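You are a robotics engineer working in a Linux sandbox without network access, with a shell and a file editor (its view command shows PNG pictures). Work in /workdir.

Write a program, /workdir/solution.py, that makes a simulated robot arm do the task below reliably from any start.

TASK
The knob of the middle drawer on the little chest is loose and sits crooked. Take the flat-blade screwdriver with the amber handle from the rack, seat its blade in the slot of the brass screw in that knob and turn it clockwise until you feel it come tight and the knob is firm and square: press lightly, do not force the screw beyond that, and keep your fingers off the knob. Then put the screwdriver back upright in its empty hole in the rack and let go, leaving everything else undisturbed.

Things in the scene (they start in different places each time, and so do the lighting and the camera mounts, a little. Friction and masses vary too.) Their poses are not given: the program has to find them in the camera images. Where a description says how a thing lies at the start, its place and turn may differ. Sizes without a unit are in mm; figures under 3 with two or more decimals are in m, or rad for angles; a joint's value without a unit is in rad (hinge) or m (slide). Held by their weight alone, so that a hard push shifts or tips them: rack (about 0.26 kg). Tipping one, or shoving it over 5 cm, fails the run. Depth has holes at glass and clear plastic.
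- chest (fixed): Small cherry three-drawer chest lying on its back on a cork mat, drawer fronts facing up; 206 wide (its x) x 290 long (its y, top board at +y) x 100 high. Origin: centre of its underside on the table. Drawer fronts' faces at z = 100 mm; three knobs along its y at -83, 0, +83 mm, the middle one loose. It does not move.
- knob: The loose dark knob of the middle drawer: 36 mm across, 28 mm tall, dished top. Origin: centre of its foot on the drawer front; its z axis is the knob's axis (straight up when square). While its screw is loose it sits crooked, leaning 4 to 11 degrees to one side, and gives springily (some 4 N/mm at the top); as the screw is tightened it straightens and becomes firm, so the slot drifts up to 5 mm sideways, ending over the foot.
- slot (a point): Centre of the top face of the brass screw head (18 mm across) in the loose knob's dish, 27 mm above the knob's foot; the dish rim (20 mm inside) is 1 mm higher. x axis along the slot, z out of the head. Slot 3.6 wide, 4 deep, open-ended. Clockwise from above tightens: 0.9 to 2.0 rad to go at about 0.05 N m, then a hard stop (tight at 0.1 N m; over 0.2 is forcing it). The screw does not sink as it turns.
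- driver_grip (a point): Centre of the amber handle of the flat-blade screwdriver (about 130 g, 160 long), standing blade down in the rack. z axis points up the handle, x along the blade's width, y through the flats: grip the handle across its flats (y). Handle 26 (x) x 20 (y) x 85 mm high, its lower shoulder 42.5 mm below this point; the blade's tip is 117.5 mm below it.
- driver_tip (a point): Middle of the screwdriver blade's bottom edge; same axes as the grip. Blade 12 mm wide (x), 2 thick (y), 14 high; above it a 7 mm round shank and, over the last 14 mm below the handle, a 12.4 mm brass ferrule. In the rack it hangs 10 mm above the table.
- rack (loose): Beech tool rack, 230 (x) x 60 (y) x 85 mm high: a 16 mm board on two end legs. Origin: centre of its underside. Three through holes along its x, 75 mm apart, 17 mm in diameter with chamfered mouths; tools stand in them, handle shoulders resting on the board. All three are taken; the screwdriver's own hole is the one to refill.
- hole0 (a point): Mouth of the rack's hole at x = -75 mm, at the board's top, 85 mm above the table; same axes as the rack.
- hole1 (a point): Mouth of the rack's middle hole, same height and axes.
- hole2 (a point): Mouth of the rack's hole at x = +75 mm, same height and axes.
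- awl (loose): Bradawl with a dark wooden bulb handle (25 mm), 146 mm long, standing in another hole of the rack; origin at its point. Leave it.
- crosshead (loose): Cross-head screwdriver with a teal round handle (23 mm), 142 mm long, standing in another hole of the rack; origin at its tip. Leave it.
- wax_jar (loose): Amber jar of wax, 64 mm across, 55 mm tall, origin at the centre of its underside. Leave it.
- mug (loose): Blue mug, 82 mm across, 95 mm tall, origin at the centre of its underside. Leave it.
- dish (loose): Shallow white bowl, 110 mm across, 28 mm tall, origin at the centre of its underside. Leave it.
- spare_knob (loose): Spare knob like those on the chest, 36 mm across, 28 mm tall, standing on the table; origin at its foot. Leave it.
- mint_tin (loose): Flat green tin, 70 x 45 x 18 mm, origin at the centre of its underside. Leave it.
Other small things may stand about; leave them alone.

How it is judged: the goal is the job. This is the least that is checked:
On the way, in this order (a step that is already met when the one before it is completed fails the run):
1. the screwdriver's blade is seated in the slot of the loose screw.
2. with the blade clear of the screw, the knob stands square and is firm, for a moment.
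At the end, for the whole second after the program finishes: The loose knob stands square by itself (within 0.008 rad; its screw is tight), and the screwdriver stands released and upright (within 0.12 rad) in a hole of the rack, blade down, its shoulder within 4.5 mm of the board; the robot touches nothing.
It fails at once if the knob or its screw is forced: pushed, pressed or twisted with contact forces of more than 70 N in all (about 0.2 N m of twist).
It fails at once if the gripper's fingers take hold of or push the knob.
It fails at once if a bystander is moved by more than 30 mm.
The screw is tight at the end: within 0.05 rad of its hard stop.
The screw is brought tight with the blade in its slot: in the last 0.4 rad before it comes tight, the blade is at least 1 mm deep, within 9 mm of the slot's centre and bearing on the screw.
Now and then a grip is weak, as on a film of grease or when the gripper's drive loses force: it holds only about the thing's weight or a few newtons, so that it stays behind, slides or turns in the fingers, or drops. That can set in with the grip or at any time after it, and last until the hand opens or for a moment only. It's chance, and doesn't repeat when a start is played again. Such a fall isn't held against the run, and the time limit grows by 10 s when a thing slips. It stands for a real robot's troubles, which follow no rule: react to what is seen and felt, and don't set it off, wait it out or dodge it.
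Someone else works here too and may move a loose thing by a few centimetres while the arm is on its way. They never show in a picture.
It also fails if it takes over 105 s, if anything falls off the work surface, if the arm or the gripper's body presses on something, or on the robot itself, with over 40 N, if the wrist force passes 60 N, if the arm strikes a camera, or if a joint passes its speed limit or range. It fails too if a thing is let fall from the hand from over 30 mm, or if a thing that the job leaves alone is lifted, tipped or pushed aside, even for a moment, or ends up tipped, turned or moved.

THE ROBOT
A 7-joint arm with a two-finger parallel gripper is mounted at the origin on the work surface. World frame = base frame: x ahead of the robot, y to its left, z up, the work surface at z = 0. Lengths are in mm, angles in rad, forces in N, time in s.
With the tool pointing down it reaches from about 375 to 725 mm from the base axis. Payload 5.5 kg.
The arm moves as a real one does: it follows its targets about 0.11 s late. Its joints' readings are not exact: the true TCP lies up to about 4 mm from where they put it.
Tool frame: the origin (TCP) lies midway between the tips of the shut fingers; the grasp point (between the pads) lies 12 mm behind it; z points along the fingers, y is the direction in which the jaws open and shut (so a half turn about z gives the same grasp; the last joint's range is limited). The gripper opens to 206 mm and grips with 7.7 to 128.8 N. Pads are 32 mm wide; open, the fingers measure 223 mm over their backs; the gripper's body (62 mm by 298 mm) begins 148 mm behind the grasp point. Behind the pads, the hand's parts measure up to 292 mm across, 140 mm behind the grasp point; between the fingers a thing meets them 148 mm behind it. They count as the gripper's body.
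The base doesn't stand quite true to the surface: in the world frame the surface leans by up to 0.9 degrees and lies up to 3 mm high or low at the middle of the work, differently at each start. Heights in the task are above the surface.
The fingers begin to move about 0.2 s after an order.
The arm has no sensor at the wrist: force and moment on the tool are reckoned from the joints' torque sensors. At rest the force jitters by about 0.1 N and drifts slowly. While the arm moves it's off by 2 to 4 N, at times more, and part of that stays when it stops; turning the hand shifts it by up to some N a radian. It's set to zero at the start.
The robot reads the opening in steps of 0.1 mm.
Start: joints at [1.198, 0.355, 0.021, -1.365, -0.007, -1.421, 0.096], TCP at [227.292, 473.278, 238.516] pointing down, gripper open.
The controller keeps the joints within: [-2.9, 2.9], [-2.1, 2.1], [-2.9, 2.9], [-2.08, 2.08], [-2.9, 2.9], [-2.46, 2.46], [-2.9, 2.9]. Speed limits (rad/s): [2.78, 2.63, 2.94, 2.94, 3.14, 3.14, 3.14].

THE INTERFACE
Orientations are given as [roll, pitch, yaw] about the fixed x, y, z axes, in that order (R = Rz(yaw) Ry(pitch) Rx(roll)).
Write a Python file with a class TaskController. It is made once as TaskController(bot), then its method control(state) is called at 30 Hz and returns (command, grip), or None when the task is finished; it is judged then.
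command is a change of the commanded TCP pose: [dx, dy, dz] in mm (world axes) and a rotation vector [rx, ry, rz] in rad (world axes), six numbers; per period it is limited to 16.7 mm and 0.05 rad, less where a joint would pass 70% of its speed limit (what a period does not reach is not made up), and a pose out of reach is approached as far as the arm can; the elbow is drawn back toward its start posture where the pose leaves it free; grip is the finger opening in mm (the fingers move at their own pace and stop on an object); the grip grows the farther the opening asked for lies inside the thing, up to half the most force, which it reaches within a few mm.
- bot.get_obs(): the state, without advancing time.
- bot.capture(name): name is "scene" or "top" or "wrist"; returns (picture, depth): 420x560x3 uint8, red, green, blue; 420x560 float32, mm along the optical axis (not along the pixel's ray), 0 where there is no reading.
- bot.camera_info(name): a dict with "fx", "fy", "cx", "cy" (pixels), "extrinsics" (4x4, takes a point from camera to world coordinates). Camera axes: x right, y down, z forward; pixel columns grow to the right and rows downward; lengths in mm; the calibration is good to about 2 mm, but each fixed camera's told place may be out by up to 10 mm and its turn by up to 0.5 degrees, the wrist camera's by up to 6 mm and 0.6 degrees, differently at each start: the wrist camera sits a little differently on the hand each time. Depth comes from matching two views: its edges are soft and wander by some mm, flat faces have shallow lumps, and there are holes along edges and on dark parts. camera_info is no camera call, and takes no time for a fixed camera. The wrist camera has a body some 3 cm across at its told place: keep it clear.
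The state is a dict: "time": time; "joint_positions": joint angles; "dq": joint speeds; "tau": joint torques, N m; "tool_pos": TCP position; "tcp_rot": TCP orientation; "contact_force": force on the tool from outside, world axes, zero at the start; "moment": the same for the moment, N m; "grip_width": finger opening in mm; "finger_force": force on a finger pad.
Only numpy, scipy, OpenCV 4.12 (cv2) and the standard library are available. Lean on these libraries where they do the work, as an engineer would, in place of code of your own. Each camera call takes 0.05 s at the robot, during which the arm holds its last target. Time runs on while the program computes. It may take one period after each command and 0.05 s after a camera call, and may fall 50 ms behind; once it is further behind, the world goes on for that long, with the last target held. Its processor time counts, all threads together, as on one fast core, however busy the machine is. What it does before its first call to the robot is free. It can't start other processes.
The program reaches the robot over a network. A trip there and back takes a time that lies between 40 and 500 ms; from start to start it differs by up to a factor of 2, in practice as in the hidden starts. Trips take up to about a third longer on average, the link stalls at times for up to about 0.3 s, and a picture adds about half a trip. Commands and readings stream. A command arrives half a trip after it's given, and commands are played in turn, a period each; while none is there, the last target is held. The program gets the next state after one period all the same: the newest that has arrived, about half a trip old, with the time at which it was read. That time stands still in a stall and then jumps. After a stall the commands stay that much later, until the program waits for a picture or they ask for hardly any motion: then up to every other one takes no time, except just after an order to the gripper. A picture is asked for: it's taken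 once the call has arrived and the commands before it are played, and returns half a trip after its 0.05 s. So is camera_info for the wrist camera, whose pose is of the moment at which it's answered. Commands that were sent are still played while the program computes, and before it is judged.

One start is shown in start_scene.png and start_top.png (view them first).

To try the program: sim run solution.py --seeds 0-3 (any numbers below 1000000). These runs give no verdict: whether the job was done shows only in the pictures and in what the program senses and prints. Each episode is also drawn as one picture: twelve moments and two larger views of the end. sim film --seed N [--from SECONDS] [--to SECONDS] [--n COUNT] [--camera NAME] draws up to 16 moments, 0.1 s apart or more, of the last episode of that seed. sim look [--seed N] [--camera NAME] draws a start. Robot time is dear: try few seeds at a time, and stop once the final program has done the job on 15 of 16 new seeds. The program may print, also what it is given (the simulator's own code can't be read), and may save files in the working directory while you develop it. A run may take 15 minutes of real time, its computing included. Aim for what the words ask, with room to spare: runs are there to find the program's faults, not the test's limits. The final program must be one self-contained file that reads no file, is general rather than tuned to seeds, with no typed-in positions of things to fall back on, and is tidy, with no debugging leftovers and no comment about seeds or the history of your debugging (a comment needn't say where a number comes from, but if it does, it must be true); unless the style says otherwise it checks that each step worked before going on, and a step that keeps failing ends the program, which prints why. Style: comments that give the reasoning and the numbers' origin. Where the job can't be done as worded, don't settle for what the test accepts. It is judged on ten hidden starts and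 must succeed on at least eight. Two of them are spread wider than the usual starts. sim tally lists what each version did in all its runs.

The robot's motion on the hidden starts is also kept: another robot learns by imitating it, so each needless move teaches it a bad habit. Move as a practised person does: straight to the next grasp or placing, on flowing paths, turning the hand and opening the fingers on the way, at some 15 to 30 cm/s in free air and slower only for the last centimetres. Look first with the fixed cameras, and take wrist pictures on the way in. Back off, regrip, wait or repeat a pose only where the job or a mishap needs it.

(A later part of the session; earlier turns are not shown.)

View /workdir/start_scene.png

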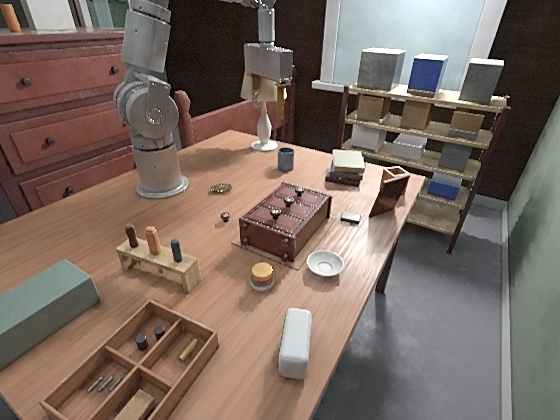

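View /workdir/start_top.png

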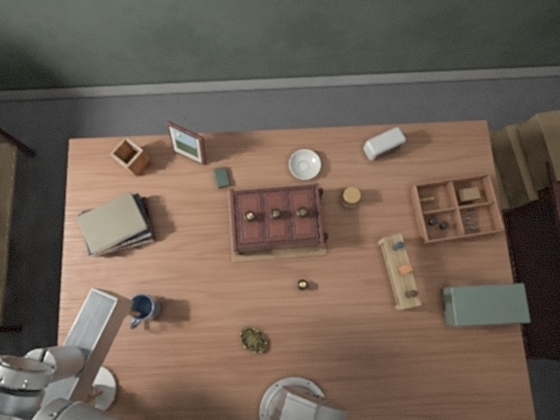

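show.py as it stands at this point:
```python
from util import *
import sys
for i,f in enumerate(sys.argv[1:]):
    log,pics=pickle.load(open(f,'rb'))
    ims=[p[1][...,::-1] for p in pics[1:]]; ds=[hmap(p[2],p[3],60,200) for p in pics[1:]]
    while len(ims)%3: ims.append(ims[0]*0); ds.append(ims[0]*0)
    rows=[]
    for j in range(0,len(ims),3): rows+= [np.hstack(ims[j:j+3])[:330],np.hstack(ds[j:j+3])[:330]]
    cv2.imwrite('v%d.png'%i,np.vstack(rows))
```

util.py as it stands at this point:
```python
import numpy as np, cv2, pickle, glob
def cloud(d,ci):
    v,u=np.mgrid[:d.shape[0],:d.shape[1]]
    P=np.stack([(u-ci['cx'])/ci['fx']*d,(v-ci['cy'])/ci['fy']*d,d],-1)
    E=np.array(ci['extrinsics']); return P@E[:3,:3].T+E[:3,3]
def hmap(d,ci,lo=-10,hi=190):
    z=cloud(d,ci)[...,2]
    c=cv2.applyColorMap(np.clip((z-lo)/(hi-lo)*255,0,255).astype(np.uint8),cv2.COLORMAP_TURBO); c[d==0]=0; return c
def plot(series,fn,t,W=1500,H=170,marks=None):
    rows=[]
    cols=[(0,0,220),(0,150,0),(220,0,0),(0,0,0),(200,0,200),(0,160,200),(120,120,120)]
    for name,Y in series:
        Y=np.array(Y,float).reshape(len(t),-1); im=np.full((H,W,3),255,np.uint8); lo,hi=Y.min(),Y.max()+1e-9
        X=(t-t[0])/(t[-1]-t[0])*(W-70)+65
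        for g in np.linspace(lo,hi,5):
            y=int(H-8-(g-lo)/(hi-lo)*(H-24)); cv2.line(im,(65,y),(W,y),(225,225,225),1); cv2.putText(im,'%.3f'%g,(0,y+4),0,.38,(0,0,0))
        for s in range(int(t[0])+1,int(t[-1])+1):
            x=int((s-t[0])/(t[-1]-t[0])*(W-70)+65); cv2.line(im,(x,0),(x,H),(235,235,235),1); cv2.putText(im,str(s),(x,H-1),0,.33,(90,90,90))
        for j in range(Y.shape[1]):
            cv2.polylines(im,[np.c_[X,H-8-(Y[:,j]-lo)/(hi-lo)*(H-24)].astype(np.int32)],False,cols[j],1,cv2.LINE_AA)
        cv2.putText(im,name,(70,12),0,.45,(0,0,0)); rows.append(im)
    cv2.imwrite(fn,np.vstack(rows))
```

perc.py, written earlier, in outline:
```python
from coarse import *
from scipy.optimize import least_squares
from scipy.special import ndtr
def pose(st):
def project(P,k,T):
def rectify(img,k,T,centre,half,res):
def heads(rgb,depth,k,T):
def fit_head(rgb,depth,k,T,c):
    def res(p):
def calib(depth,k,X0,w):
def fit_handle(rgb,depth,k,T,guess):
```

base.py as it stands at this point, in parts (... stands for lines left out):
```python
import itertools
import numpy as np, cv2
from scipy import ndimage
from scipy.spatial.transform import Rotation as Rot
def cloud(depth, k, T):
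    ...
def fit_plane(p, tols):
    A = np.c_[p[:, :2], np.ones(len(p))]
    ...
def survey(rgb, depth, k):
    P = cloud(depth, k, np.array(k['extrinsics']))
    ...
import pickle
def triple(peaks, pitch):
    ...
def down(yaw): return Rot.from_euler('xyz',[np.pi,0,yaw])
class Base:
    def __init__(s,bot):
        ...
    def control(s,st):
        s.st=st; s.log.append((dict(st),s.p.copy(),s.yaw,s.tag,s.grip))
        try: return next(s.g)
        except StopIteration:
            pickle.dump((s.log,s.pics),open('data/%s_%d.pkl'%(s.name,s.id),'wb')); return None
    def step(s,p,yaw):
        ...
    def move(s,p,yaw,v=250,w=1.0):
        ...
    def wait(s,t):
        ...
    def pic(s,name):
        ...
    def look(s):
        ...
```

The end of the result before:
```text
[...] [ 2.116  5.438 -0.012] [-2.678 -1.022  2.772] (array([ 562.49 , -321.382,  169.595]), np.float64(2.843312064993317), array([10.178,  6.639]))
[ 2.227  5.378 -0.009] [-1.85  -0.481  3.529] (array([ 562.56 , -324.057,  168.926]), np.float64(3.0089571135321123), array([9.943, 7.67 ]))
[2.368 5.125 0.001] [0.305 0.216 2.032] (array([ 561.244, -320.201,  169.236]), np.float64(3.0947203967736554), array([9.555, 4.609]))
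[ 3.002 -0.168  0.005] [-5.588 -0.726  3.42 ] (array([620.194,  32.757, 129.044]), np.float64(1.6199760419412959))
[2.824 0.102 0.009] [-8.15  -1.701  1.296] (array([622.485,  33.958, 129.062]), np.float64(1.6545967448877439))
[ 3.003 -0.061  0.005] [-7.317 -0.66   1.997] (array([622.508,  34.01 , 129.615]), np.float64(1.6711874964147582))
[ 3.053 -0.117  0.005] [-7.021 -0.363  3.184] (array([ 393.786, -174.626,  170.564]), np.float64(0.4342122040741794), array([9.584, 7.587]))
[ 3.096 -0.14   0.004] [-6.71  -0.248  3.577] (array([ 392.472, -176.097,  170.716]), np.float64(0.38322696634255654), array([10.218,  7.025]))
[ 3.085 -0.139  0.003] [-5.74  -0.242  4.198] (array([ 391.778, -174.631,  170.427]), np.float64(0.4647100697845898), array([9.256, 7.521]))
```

```bash
cd /workdir; (cat base.py; sed 1d perc.py) > base2.py; cat >> base2.py <<'E'
def near(a,ref): return ref+(a-ref+np.pi/2)%np.pi-np.pi/2
class Base2(Base):
    def cam(s,name):
        s.pic(name); n,im,d,k,st,p,y=s.pics[-1]; s.st=st
        return im,d,k
    def save(s): pickle.dump((s.log,s.pics),open('data/%s_%d.pkl'%(s.name,s.id),'wb'))
    def pick(s,grip):
        kn,h,hs=s.look(); s.pic('start'); X0=np.linalg.inv(pose(s.pics[0][4]))@s.pics[0][3]['extrinsics']
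        s.grip=50
        yield from s.move([*(s.p[:2]*.6+kn*.4),230],s.yaw)
        yield from s.move([kn[0]-40,kn[1],180],0); yield from s.wait(.2)
        im,d,k=s.cam('knob'); s.X=calib(d,k,X0,s.st['grip_width'])@X0; T=pose(s.st)@s.X
        c=min(heads(im,d,k,T),key=lambda q:np.linalg.norm(q[:2]-kn)); s.slot,s.a,_,_=fit_head(im,d,k,T,c)
        yield from s.move([h[0]-20,h[1],210],0); yield from s.wait(.2)
        im,d,k=s.cam('rack'); top,a,_=fit_handle(im,d,k,pose(s.st)@s.X,h); a=near(a,0)
        yield from s.move(top+[0,0,10],a); s.home=top-[0,0,54.5]; s.ha=a
        yield from s.move(s.home,a,100); yield from s.wait(.3); s.cam('pre'); s.tag='grip'
        s.grip=grip; yield from s.wait(1); s.cam('grip')
        yield from s.move(s.home+[0,0,160],a,150); yield from s.wait(.2); s.cam('lift')
        s.a=near(s.a,1.1); print(s.slot,s.a,top,a)
E
cp base2.py probe2.py; cat >> probe2.py <<'E'
class TaskController(Base2):
    name='p2'
    def run(s):
        yield from s.pick(12)
        yield from s.move(s.slot+[0,0,105.5+35],s.a); yield from s.wait(.3); s.cam('hi')
        yield from s.move(s.slot+[0,0,105.5+8],s.a,50); yield from s.wait(.3); s.cam('lo')
        s.tag='air'
        for w,T in ((.05,4),(.1,4),(.2,3),(.4,2)):
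            for i in range(T*30): yield s.step(s.p,s.yaw-w/30)
            yield from s.wait(1.5)
        s.cam('turned')
        for g in (17,18,19,19.5):
            s.grip=g; yield from s.wait(.7); print(g,s.st['grip_width'],s.st['finger_force'])
        s.grip=12; yield from s.wait(.5)
E
sim run probe2.py --seeds 0-1; python3 show.py data/p2*; cat > t5.py <<'E'
from util import *
import sys
for i,f in enumerate(sys.argv[2:]):
    log,pics=pickle.load(open(f,'rb'))
    log=[l for l in log if l[3] in sys.argv[1].split(',')]
    g=lambda k:np.array([l[0][k] for l in log]); t=g('time')
    plot([('yaw',np.c_[np.unwrap(g('tcp_rot')[:,2]),[l[2] for l in log]]),('pos',g('tool_pos')-g('tool_pos')[0]),('poserr',g('tool_pos')-np.array([l[1] for l in log])),('F',g('contact_force')),('M',g('moment')[:,:2]),('Mz',g('moment')[:,2]),('tau7',g('tau')[:,6]),('w',g('grip_width')),('ff',g('finger_force'))],'w%d.png'%i,t)
E
python3 t5.py air data/p2*
```

View /workdir/v0.png

View /workdir/w0.png

View /workdir/w1.png

```text
seed 0: ran (41.75 s, 0.05 s of it while the program computed)
  peaks (forces smoothed over 0.04 s; joint_speed as a share of its limit): {'wrist_N': 2.92, 'joint_speed': 0.3}
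  printed:
    [620.36617624  34.09473823 127.81707764] 1.6522420062137795 [ 394.68235241 -171.87770605  170.23210144] 0.4590619127677935
    17 19.688000000000002 64.39999580383301
    18 19.688000000000002 64.3998920917511
    19 19.902 36.569114327430725
    19.5 19.902 18.278720676898956
seed 1: ran (41.94 s)
  peaks (forces smoothed over 0.04 s; joint_speed as a share of its limit): {'wrist_N': 2.87, 'joint_speed': 0.22}
  printed:
    [467.39389339  70.16064501 124.44076538] -0.2755241650495375 [ 564.033987   -321.94839441  167.44926453] -0.18555568475709006
    17 19.795 63.96023774519563
    18 19.795 63.959817588329315
    19 19.902 38.05036529840436
    19.5 20.009 21.278252516349312
seed 0 drawn, picture: /workdir/pics/film_9_0.png
seed 1 drawn, picture: /workdir/pics/film_9_1.png
2 run
```

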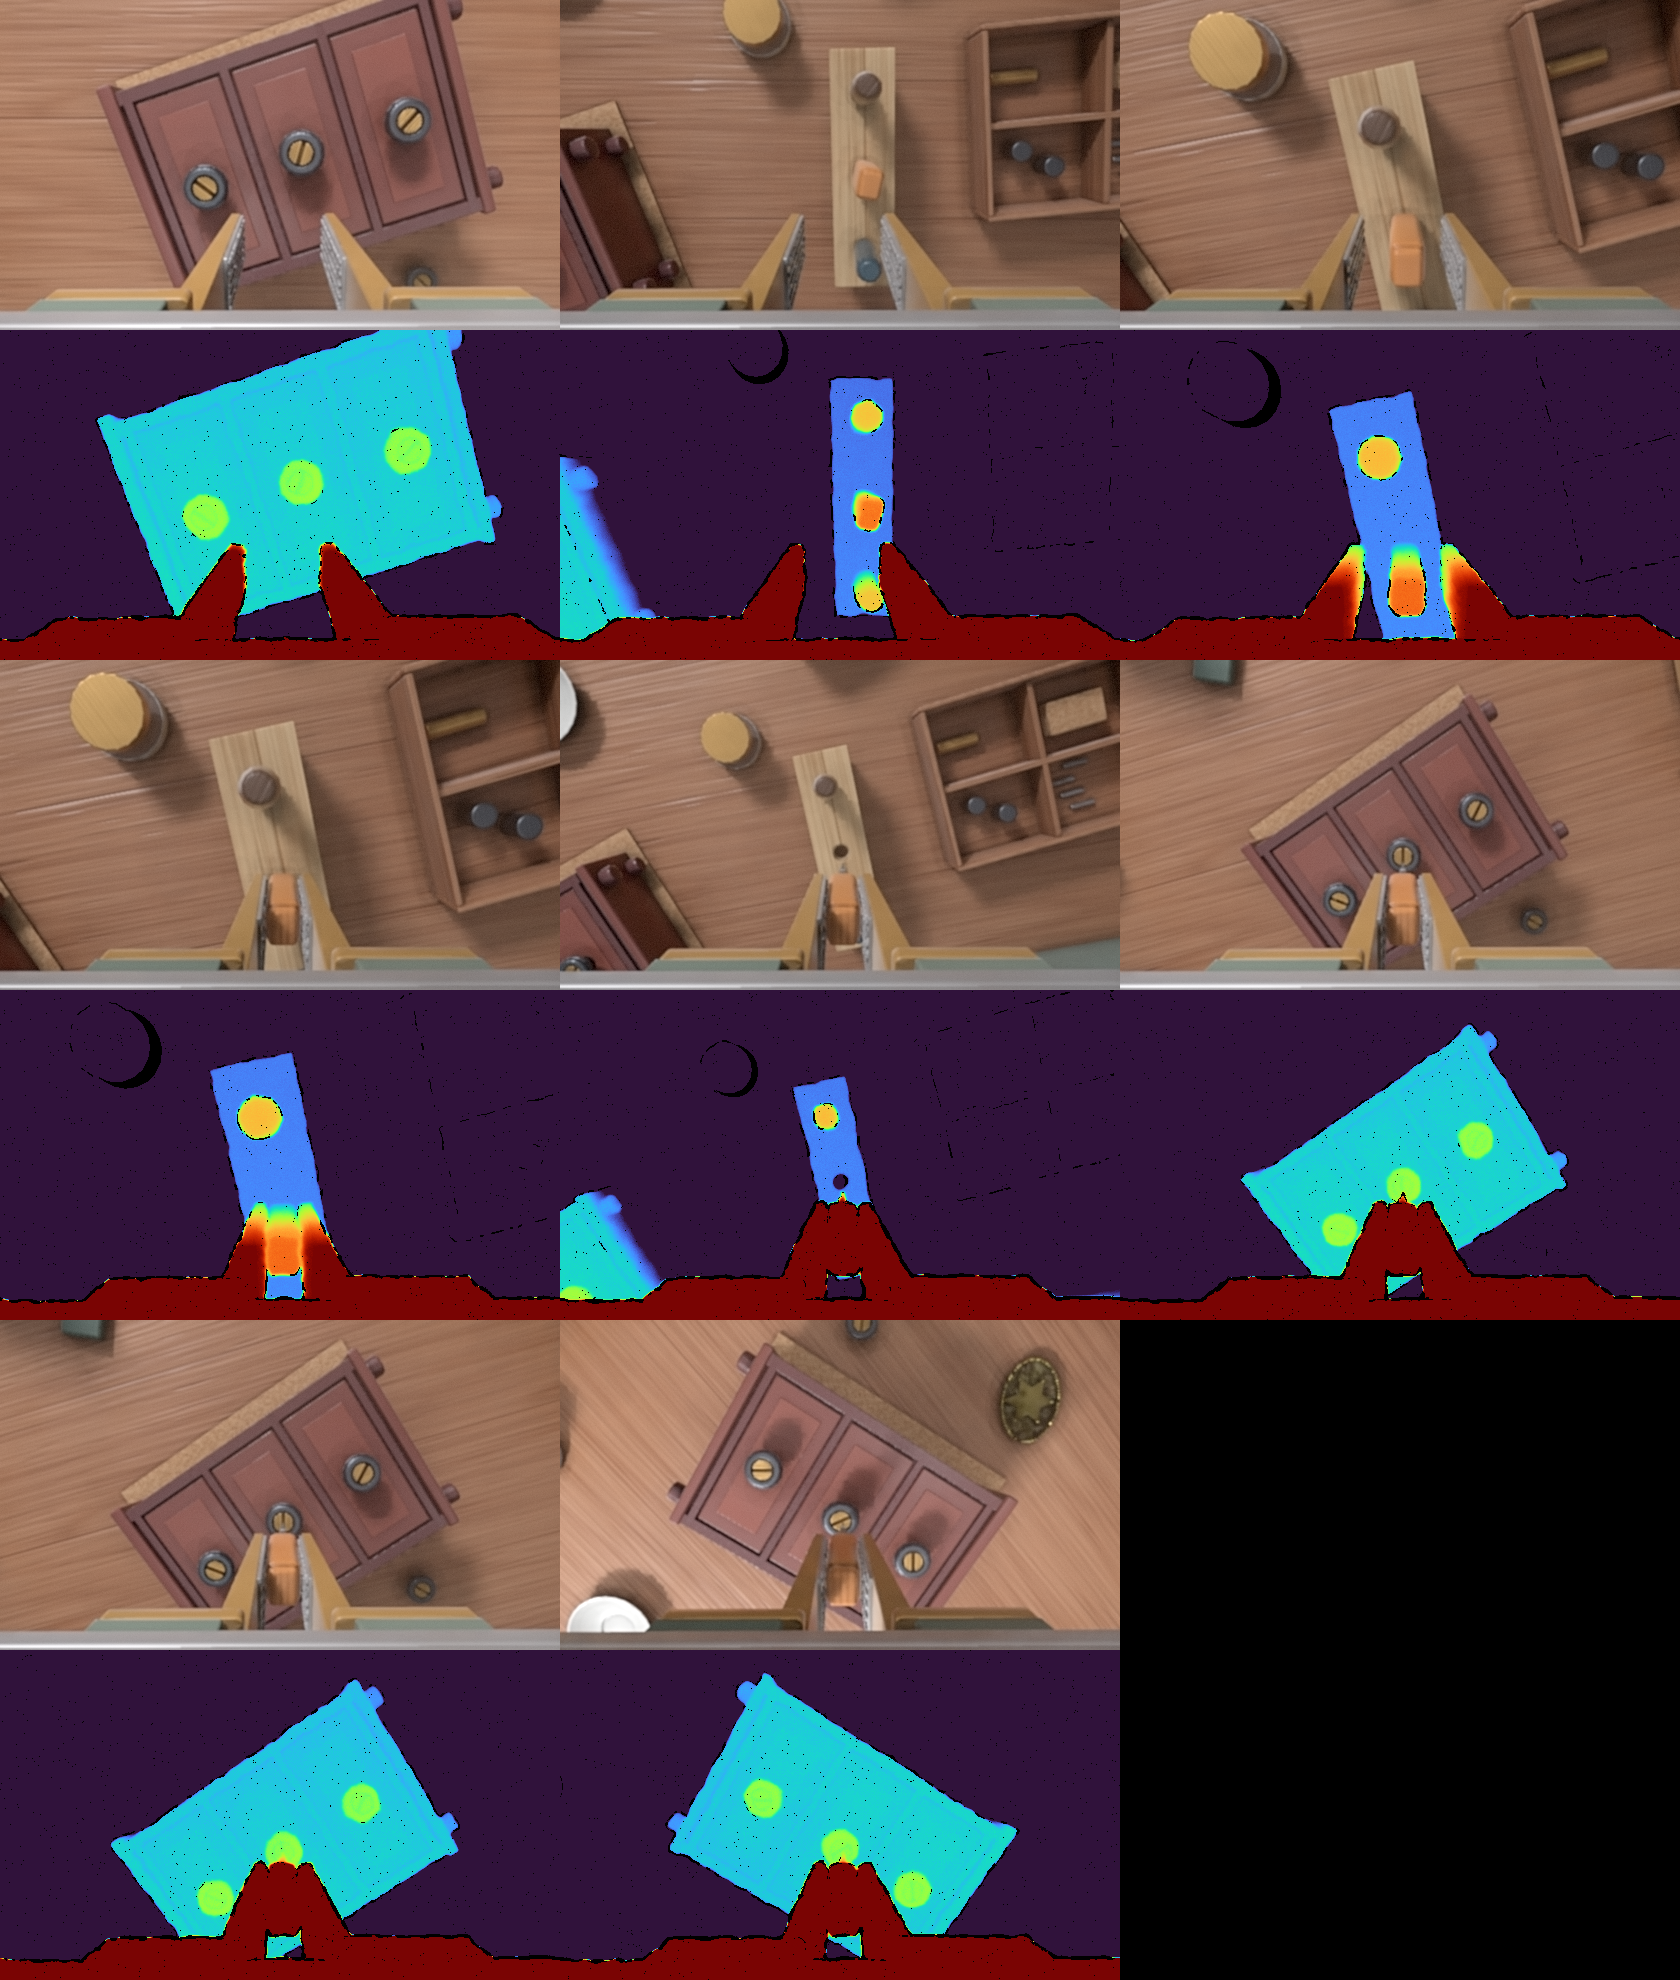

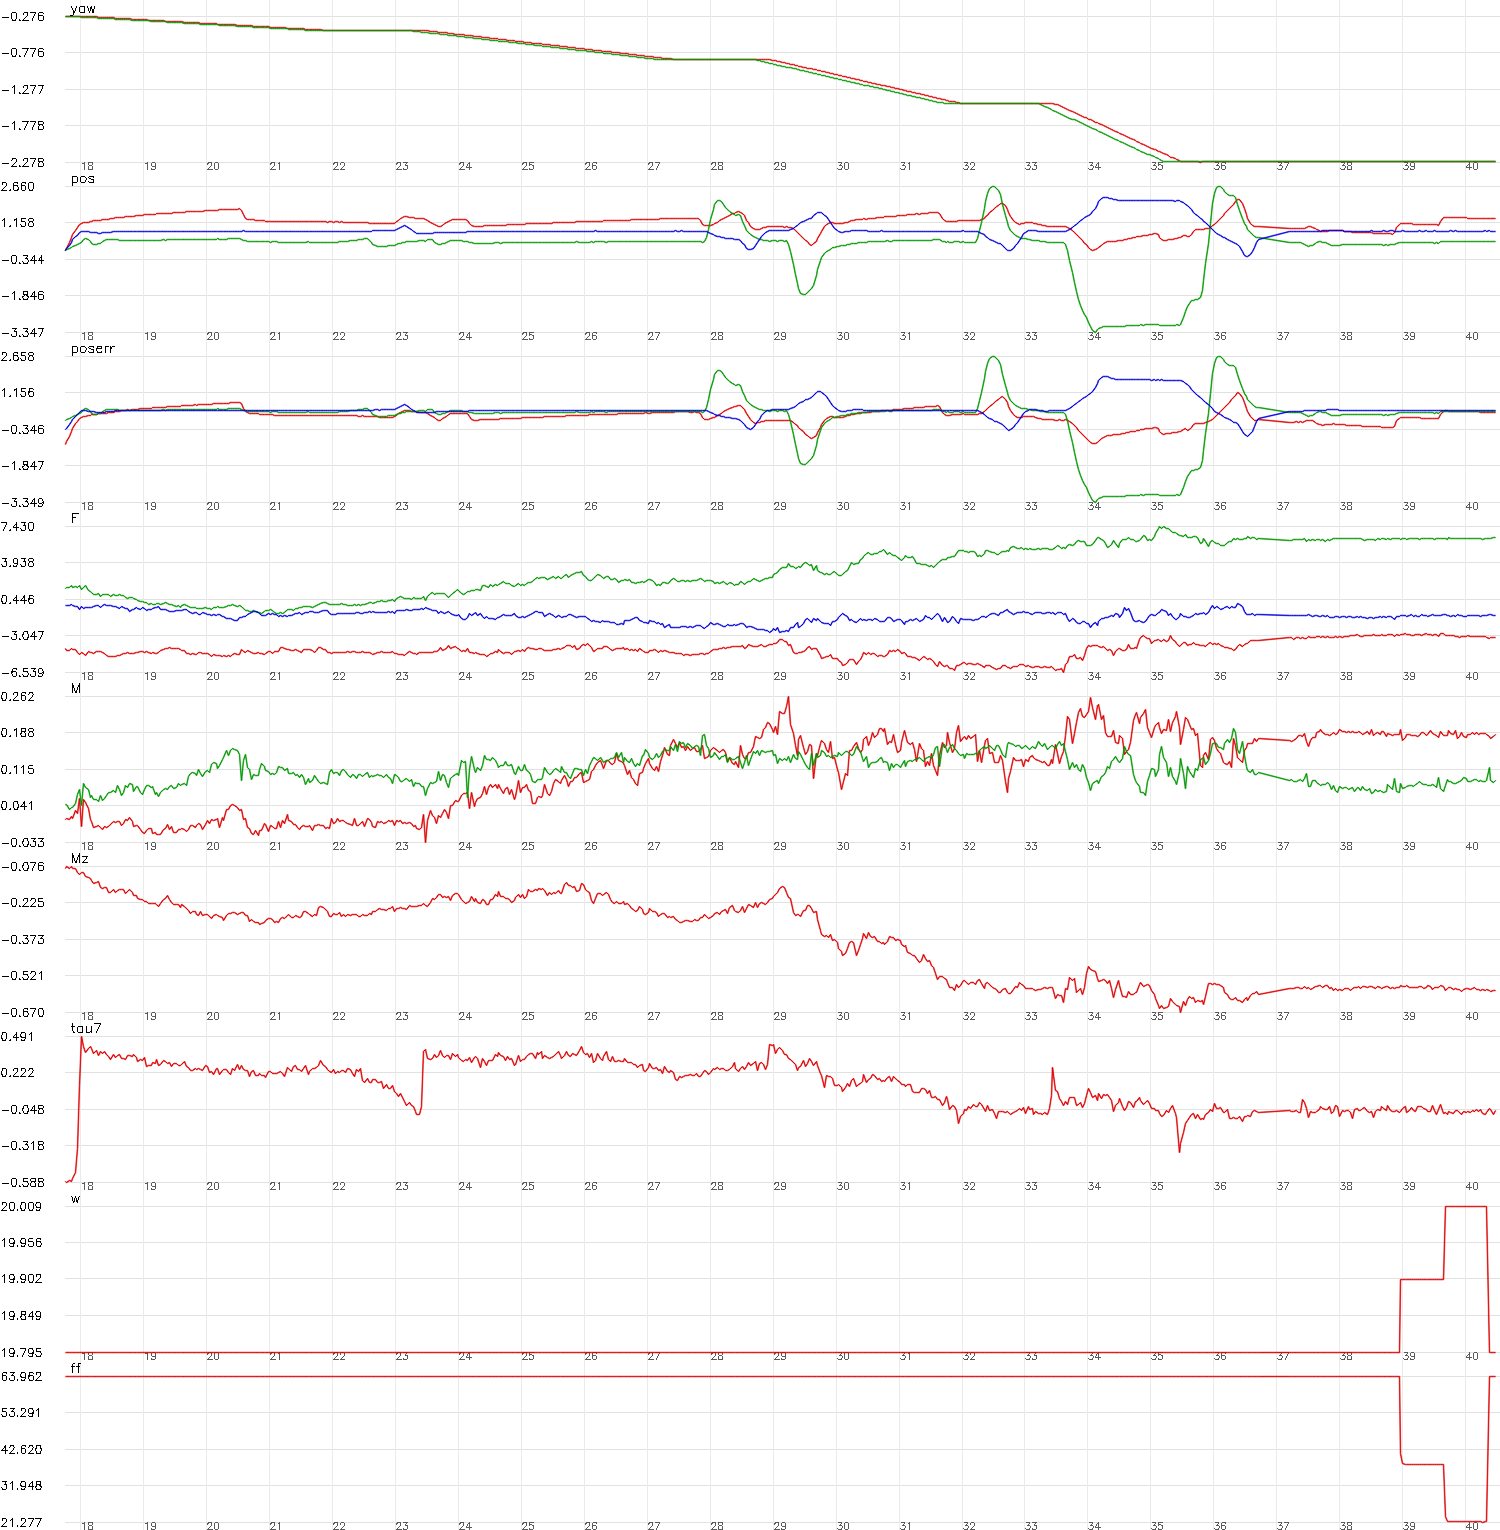

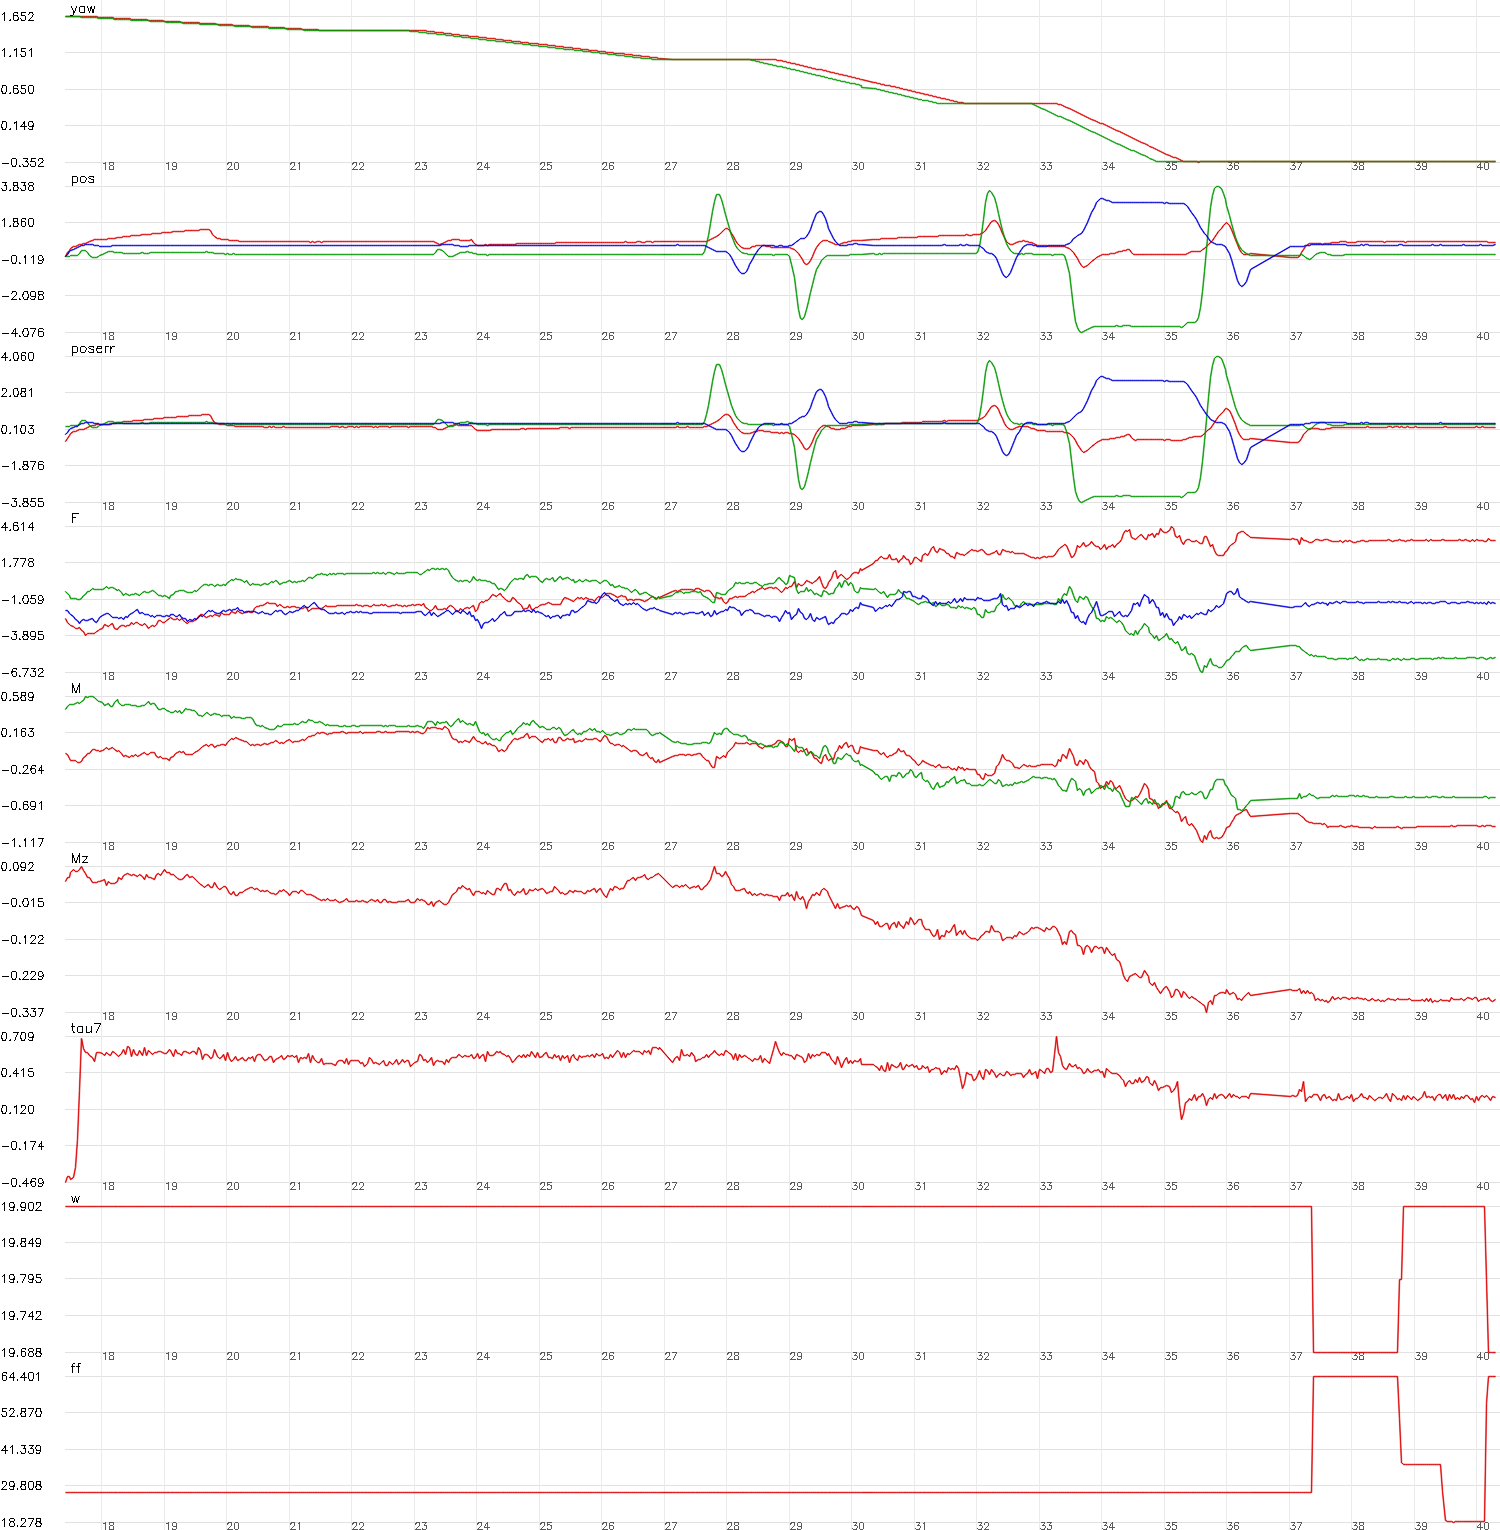

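```bash
cd /workdir; cat > t6.py <<'E'
from util import *
fs=sorted(glob.glob('data/p2*'))
log,pics=pickle.load(open(fs[1],'rb'))
L=[l for l in log if l[3]=='air']
g=lambda k:np.array([l[0][k] for l in L]); t=g('time')
plot([('q%d'%(i+1),g('joint_positions')[:,i]) for i in range(6)]+[('tau%d'%(i+1),g('tau')[:,i]) for i in (0,2)],'v.png',t)
L=[l for l in log if l[3]=='grip']; t=g('time')
plot([('pos',g('tool_pos')-g('tool_pos')[0]),('F',g('contact_force')),('w',np.minimum(g('grip_width'),21)),('ff',g('finger_force'))],'v0.png',t)
rows=[]
for f in fs:
    log,pics=pickle.load(open(f,'rb'))
    rows.append(np.hstack([cv2.resize(pics[i][1][170:300,250:325,::-1],None,fx=5,fy=5,interpolation=cv2.INTER_CUBIC) for i in (5,6,7,8)]))
cv2.imwrite('v1.png',np.vstack(rows))
E
python3 t6.py
```

View /workdir/v.png

View /workdir/v0.png

View /workdir/v1.png

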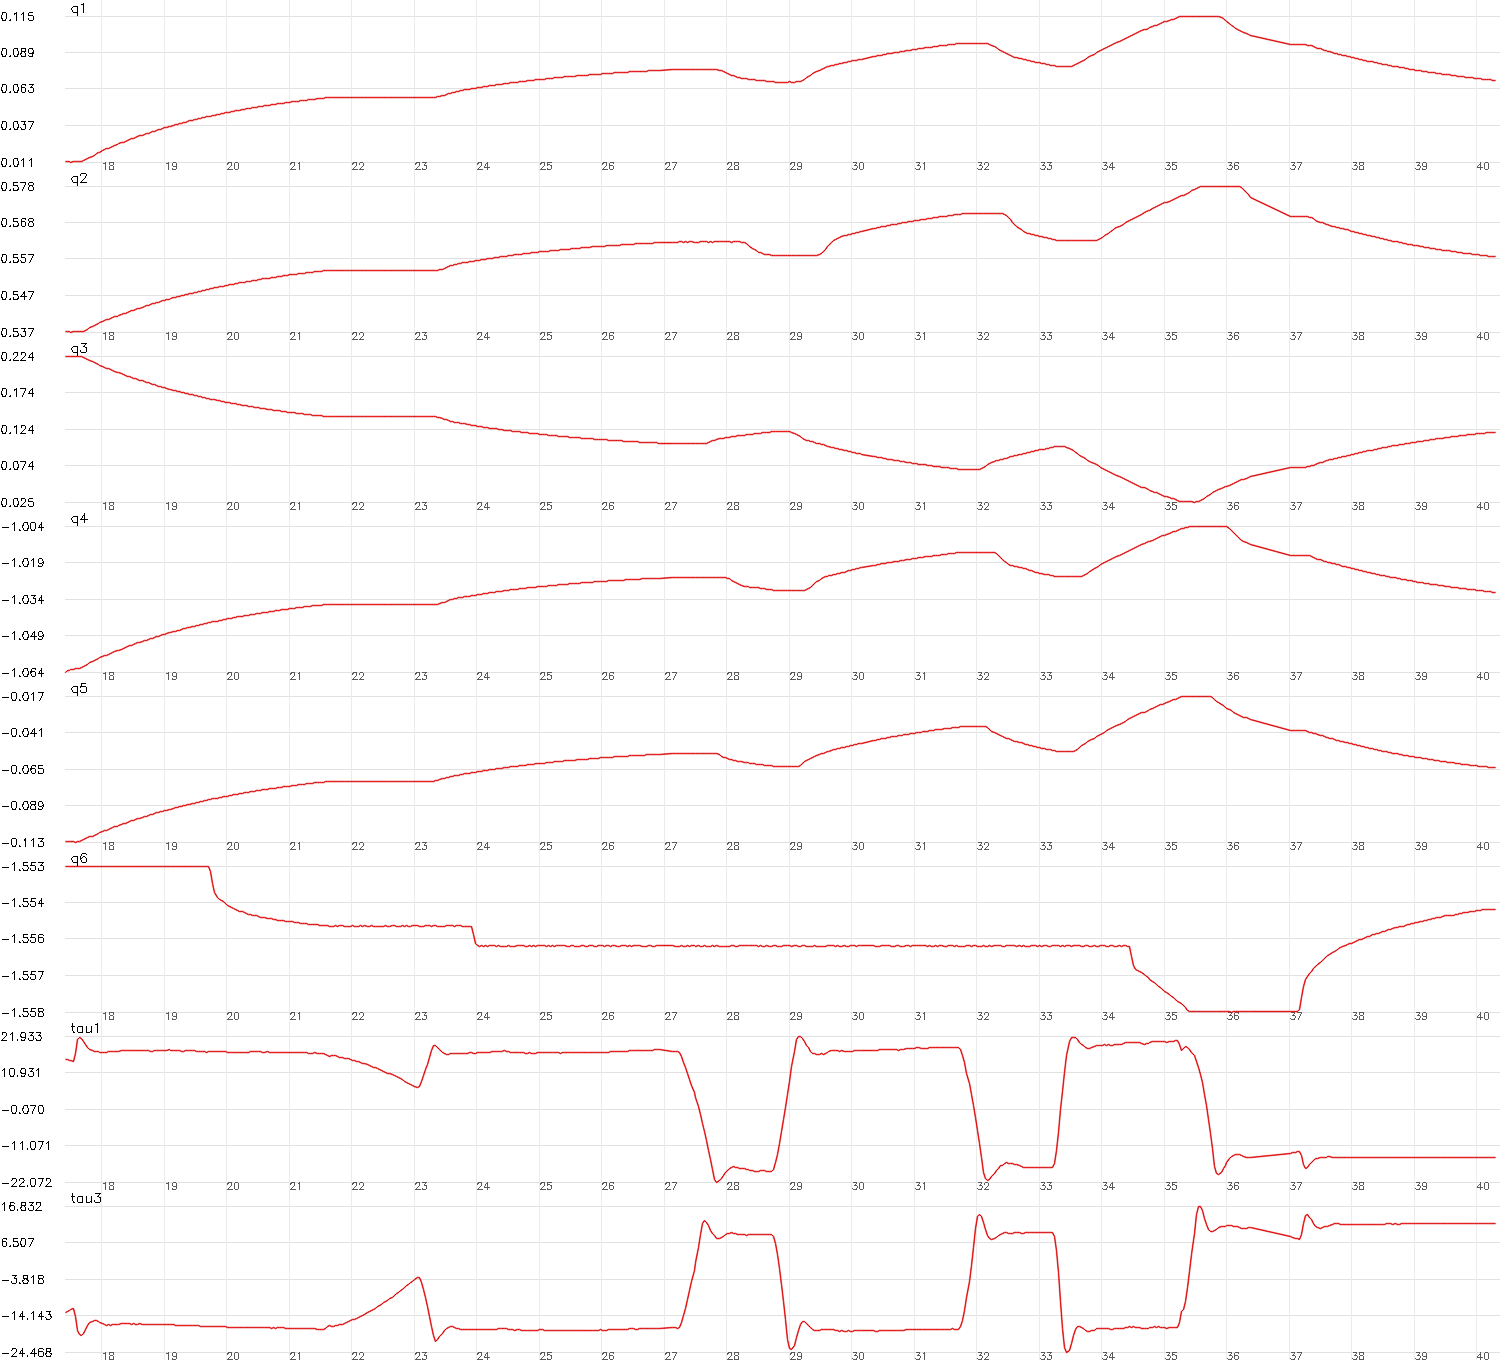

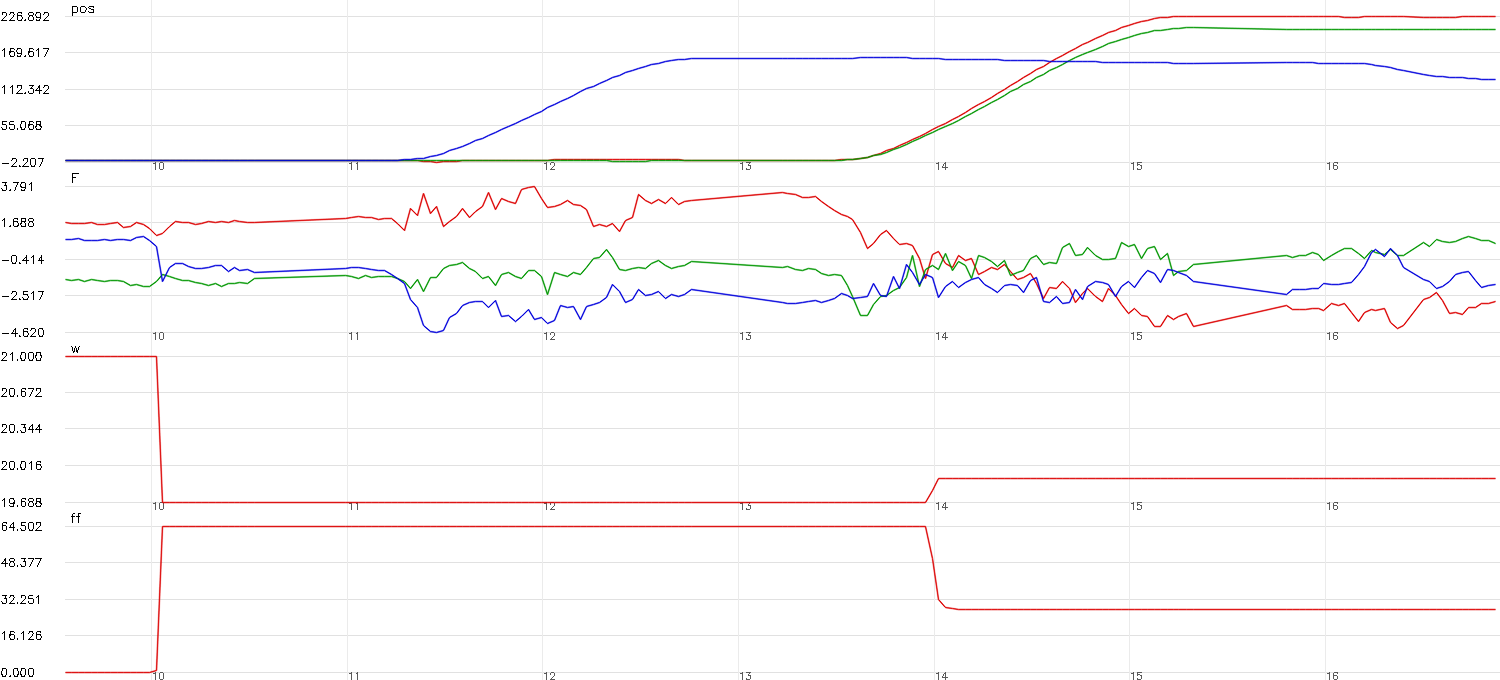

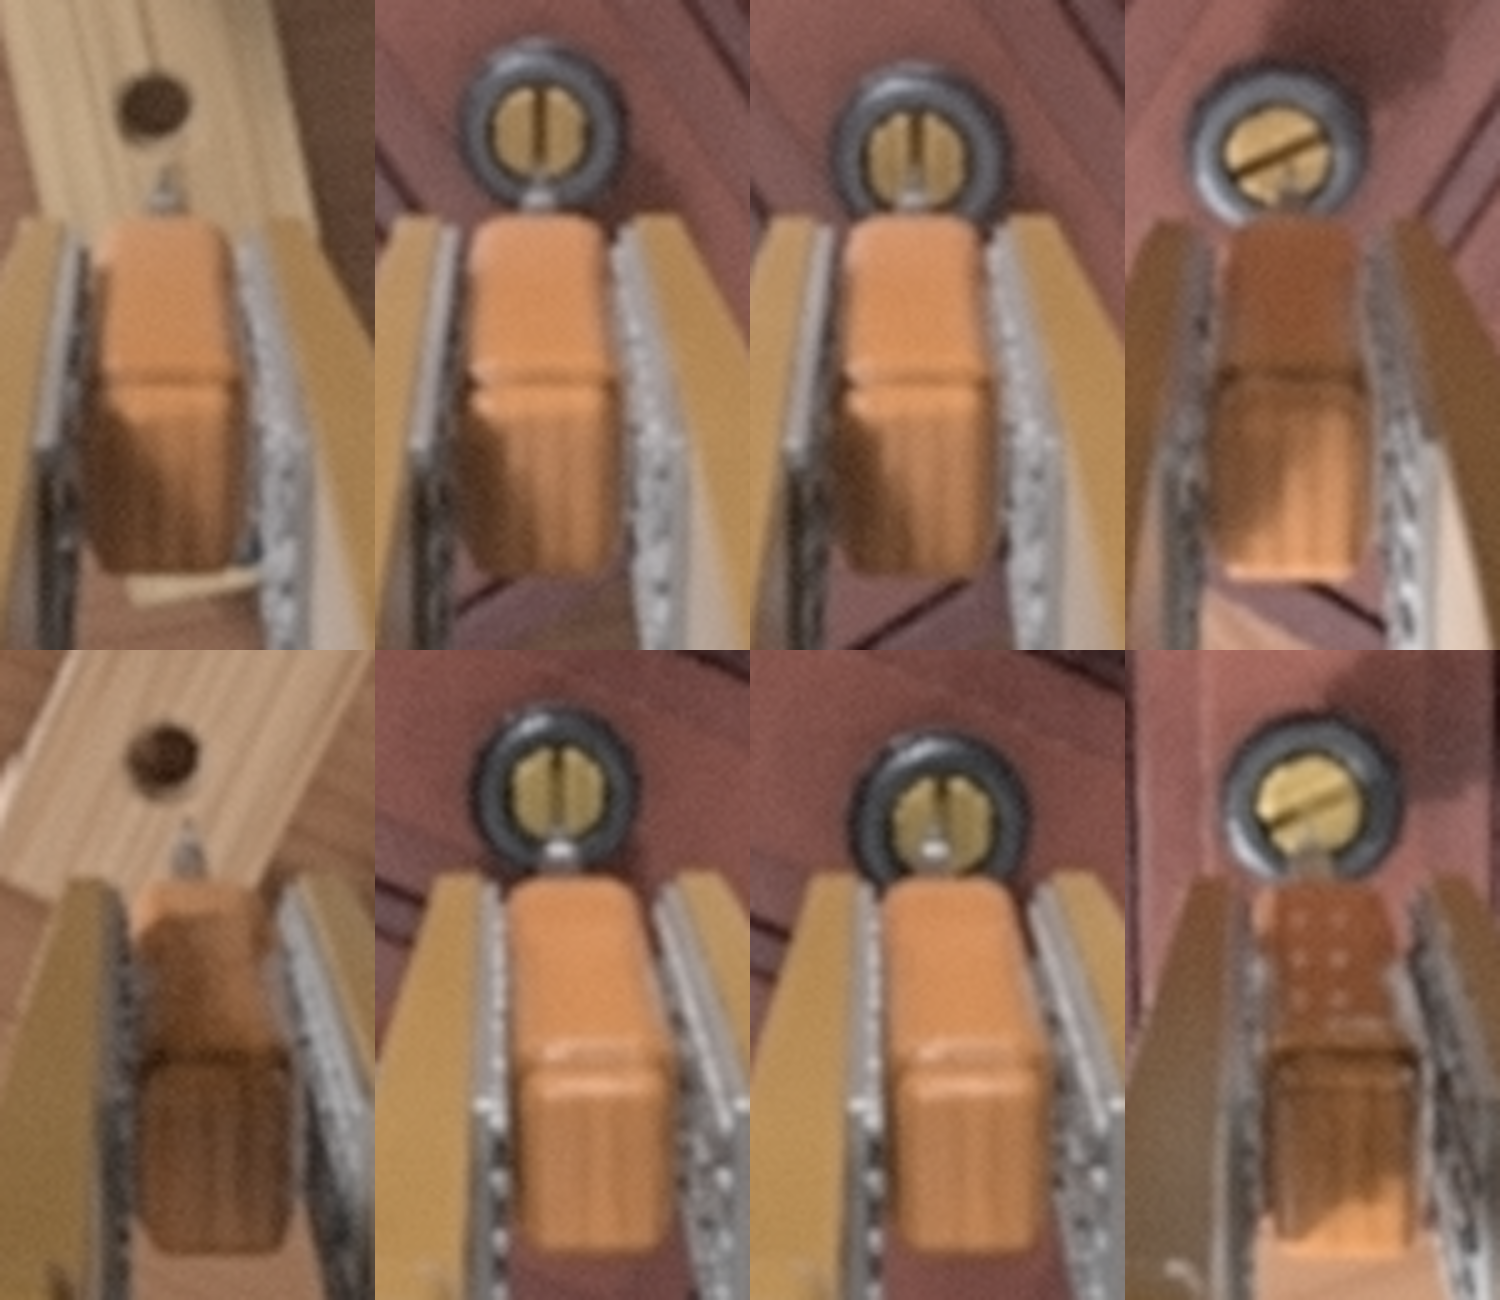

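```bash
cd /workdir; cat >> perc.py <<'E'
def in_hand(depth,k,X):
    P=cloud(depth,k,X)[depth>0].astype(float); P=P[(np.abs(P[:,1])<5)&(P[:,2]>-110)&(P[:,2]<60)&(np.abs(P[:,0])<25)]
    top=np.median(P[np.abs(P[:,0])<6,2])
    F=P[(P[:,2]>top+15)&(P[:,2]<top+65)]
    c=np.polyfit(F[:,2],F[:,0],1)
    for t in (1,.6):
        m=np.abs(np.polyval(c,F[:,2])-F[:,0])<t; c=np.polyfit(F[m,2],F[m,0],1)
    return np.array([np.polyval(c,top+160)-13,0,top+160]),c[0],np.polyval(c,top+42)-13,m.sum()
E
cat > t7.py <<'E'
from perc import *
import pickle,glob,time
np.set_printoptions(precision=3,suppress=True,linewidth=150)
rows=[]
for f in sorted(glob.glob('data/p2*')):
    log,pics=pickle.load(open(f,'rb')); X0=np.linalg.inv(pose(pics[0][4]))@pics[0][3]['extrinsics']
    Ds=[calib(p[2],p[3],X0,50) for p in pics[1:4]]; print([Rot.from_matrix(D[:3,:3]).as_rotvec()*1e3 for D in Ds])
    X=np.mean(Ds,0)@X0; row=[]
    for n,im,d,k,st,p,y in pics[1:]:
        T=pose(st)@X
        if n in('knob','hi','lo','turned'):
            hs=heads(im,d,k,T); c=min(hs,key=lambda h:np.linalg.norm(h[:2]-p[:2])); r=fit_head(im,d,k,T,c); print(n,r[0],r[1],r[3],(np.sum(hs,0)-c)/2)
        if n in('grip','lift','hi','lo','turned'):
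            h=in_hand(d,k,X); print('    ',n,h)
            I=cv2.resize(im[190:230,268:308,::-1],None,fx=9,fy=9,interpolation=cv2.INTER_CUBIC)
            for q in ([6,0,0],[0,0,0],[3.5,0,-14],[0,3.5,-14],[0,-3.5,-14]):
                uv=project(h[0]+q,k,X); cv2.circle(I,(int((uv[0]-268+.5)*9),int((uv[1]-190+.5)*9)),2,(0,255,0),-1)
            row.append(I)
    rows.append(np.hstack(row))
cv2.imwrite('v.png',np.vstack(rows))
E
OMP_NUM_THREADS=1 python3 t7.py
```

View /workdir/v.png

```text
[array([-5.408,  0.031,  1.492]), array([-6.359, -0.169,  2.467]), array([-245.146,    0.516,    2.597])]
knob [467.689  59.442 125.278] 2.8617879234248114 0.9769857439956753 [465.775  56.003 126.2  ]
     grip (array([  2.48 ,   0.   , 105.489]), np.float64(0.04869741669547086), np.float64(-3.2661551107944025), np.int64(81))
     lift (array([ -0.716,   0.   , 105.633]), np.float64(0.01783762565766329), np.float64(-2.8208447910511065), np.int64(145))
hi [462.379  49.829 126.794] 2.8308392095487442 0.9598046408424208 [459.566  46.414 127.093]
     hi (array([ -1.358,   0.   , 105.5  ]), np.float64(0.015080304598215502), np.float64(-3.1376927590649952), np.int64(100))
lo [462.555  52.803 125.98 ] 2.8576806175005567 0.7479278728145633 [459.842  49.221 126.295]
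     lo (array([ -3.635,   0.   , 105.538]), np.float64(-0.005230996821295952), np.float64(-3.0176212483504905), np.int64(188))
turned [454.381  78.349 125.602] 2.8571519972030144 0.8558709310670457 [453.266  75.711 125.724]
     turned (array([ -1.824,   0.   , 105.39 ]), np.float64(0.011092713592739842), np.float64(-3.1325365432892855), np.int64(78))
[array([-6.295, -0.904,  1.787]), array([-2.745, -1.123,  1.029]), array([-8.629, -0.953,  2.266])]
knob [620.347  34.153 127.809] 1.6523685926001048 0.9651152116412713 [618.104  32.581 127.979]
     grip (array([ -3.247,   0.   , 104.471]), np.float64(0.00880737680899858), np.float64(-4.286118657833477), np.int64(340))
     lift (array([ -3.158,   0.   , 104.597]), np.float64(0.008673588643505172), np.float64(-4.181015896009118), np.int64(338))
hi [620.866  31.291 129.469] 1.6653184937600545 0.9246030128012068 [323.221  53.899  64.706]
     hi (array([ -3.767,   0.   , 104.566]), np.float64(0.0033072418806230045), np.float64(-4.157448572483533), np.int64(332))
lo [620.393  32.124 128.451] 1.6091594071206046 0.7955463888390022 [322.839  54.434  64.24 ]
     lo (array([ -3.452,   0.   , 104.742]), np.float64(0.006063450165501067), np.float64(-4.167467499132943), np.int64(332))
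turned [621.221  33.972 128.401] 1.695652403710712 0.914097528457539 [618.071  32.617 128.557]
     turned (array([ -4.441,   0.   , 104.671]), np.float64(0.0010526940863662233), np.float64(-4.565217686993252), np.int64(332))
```

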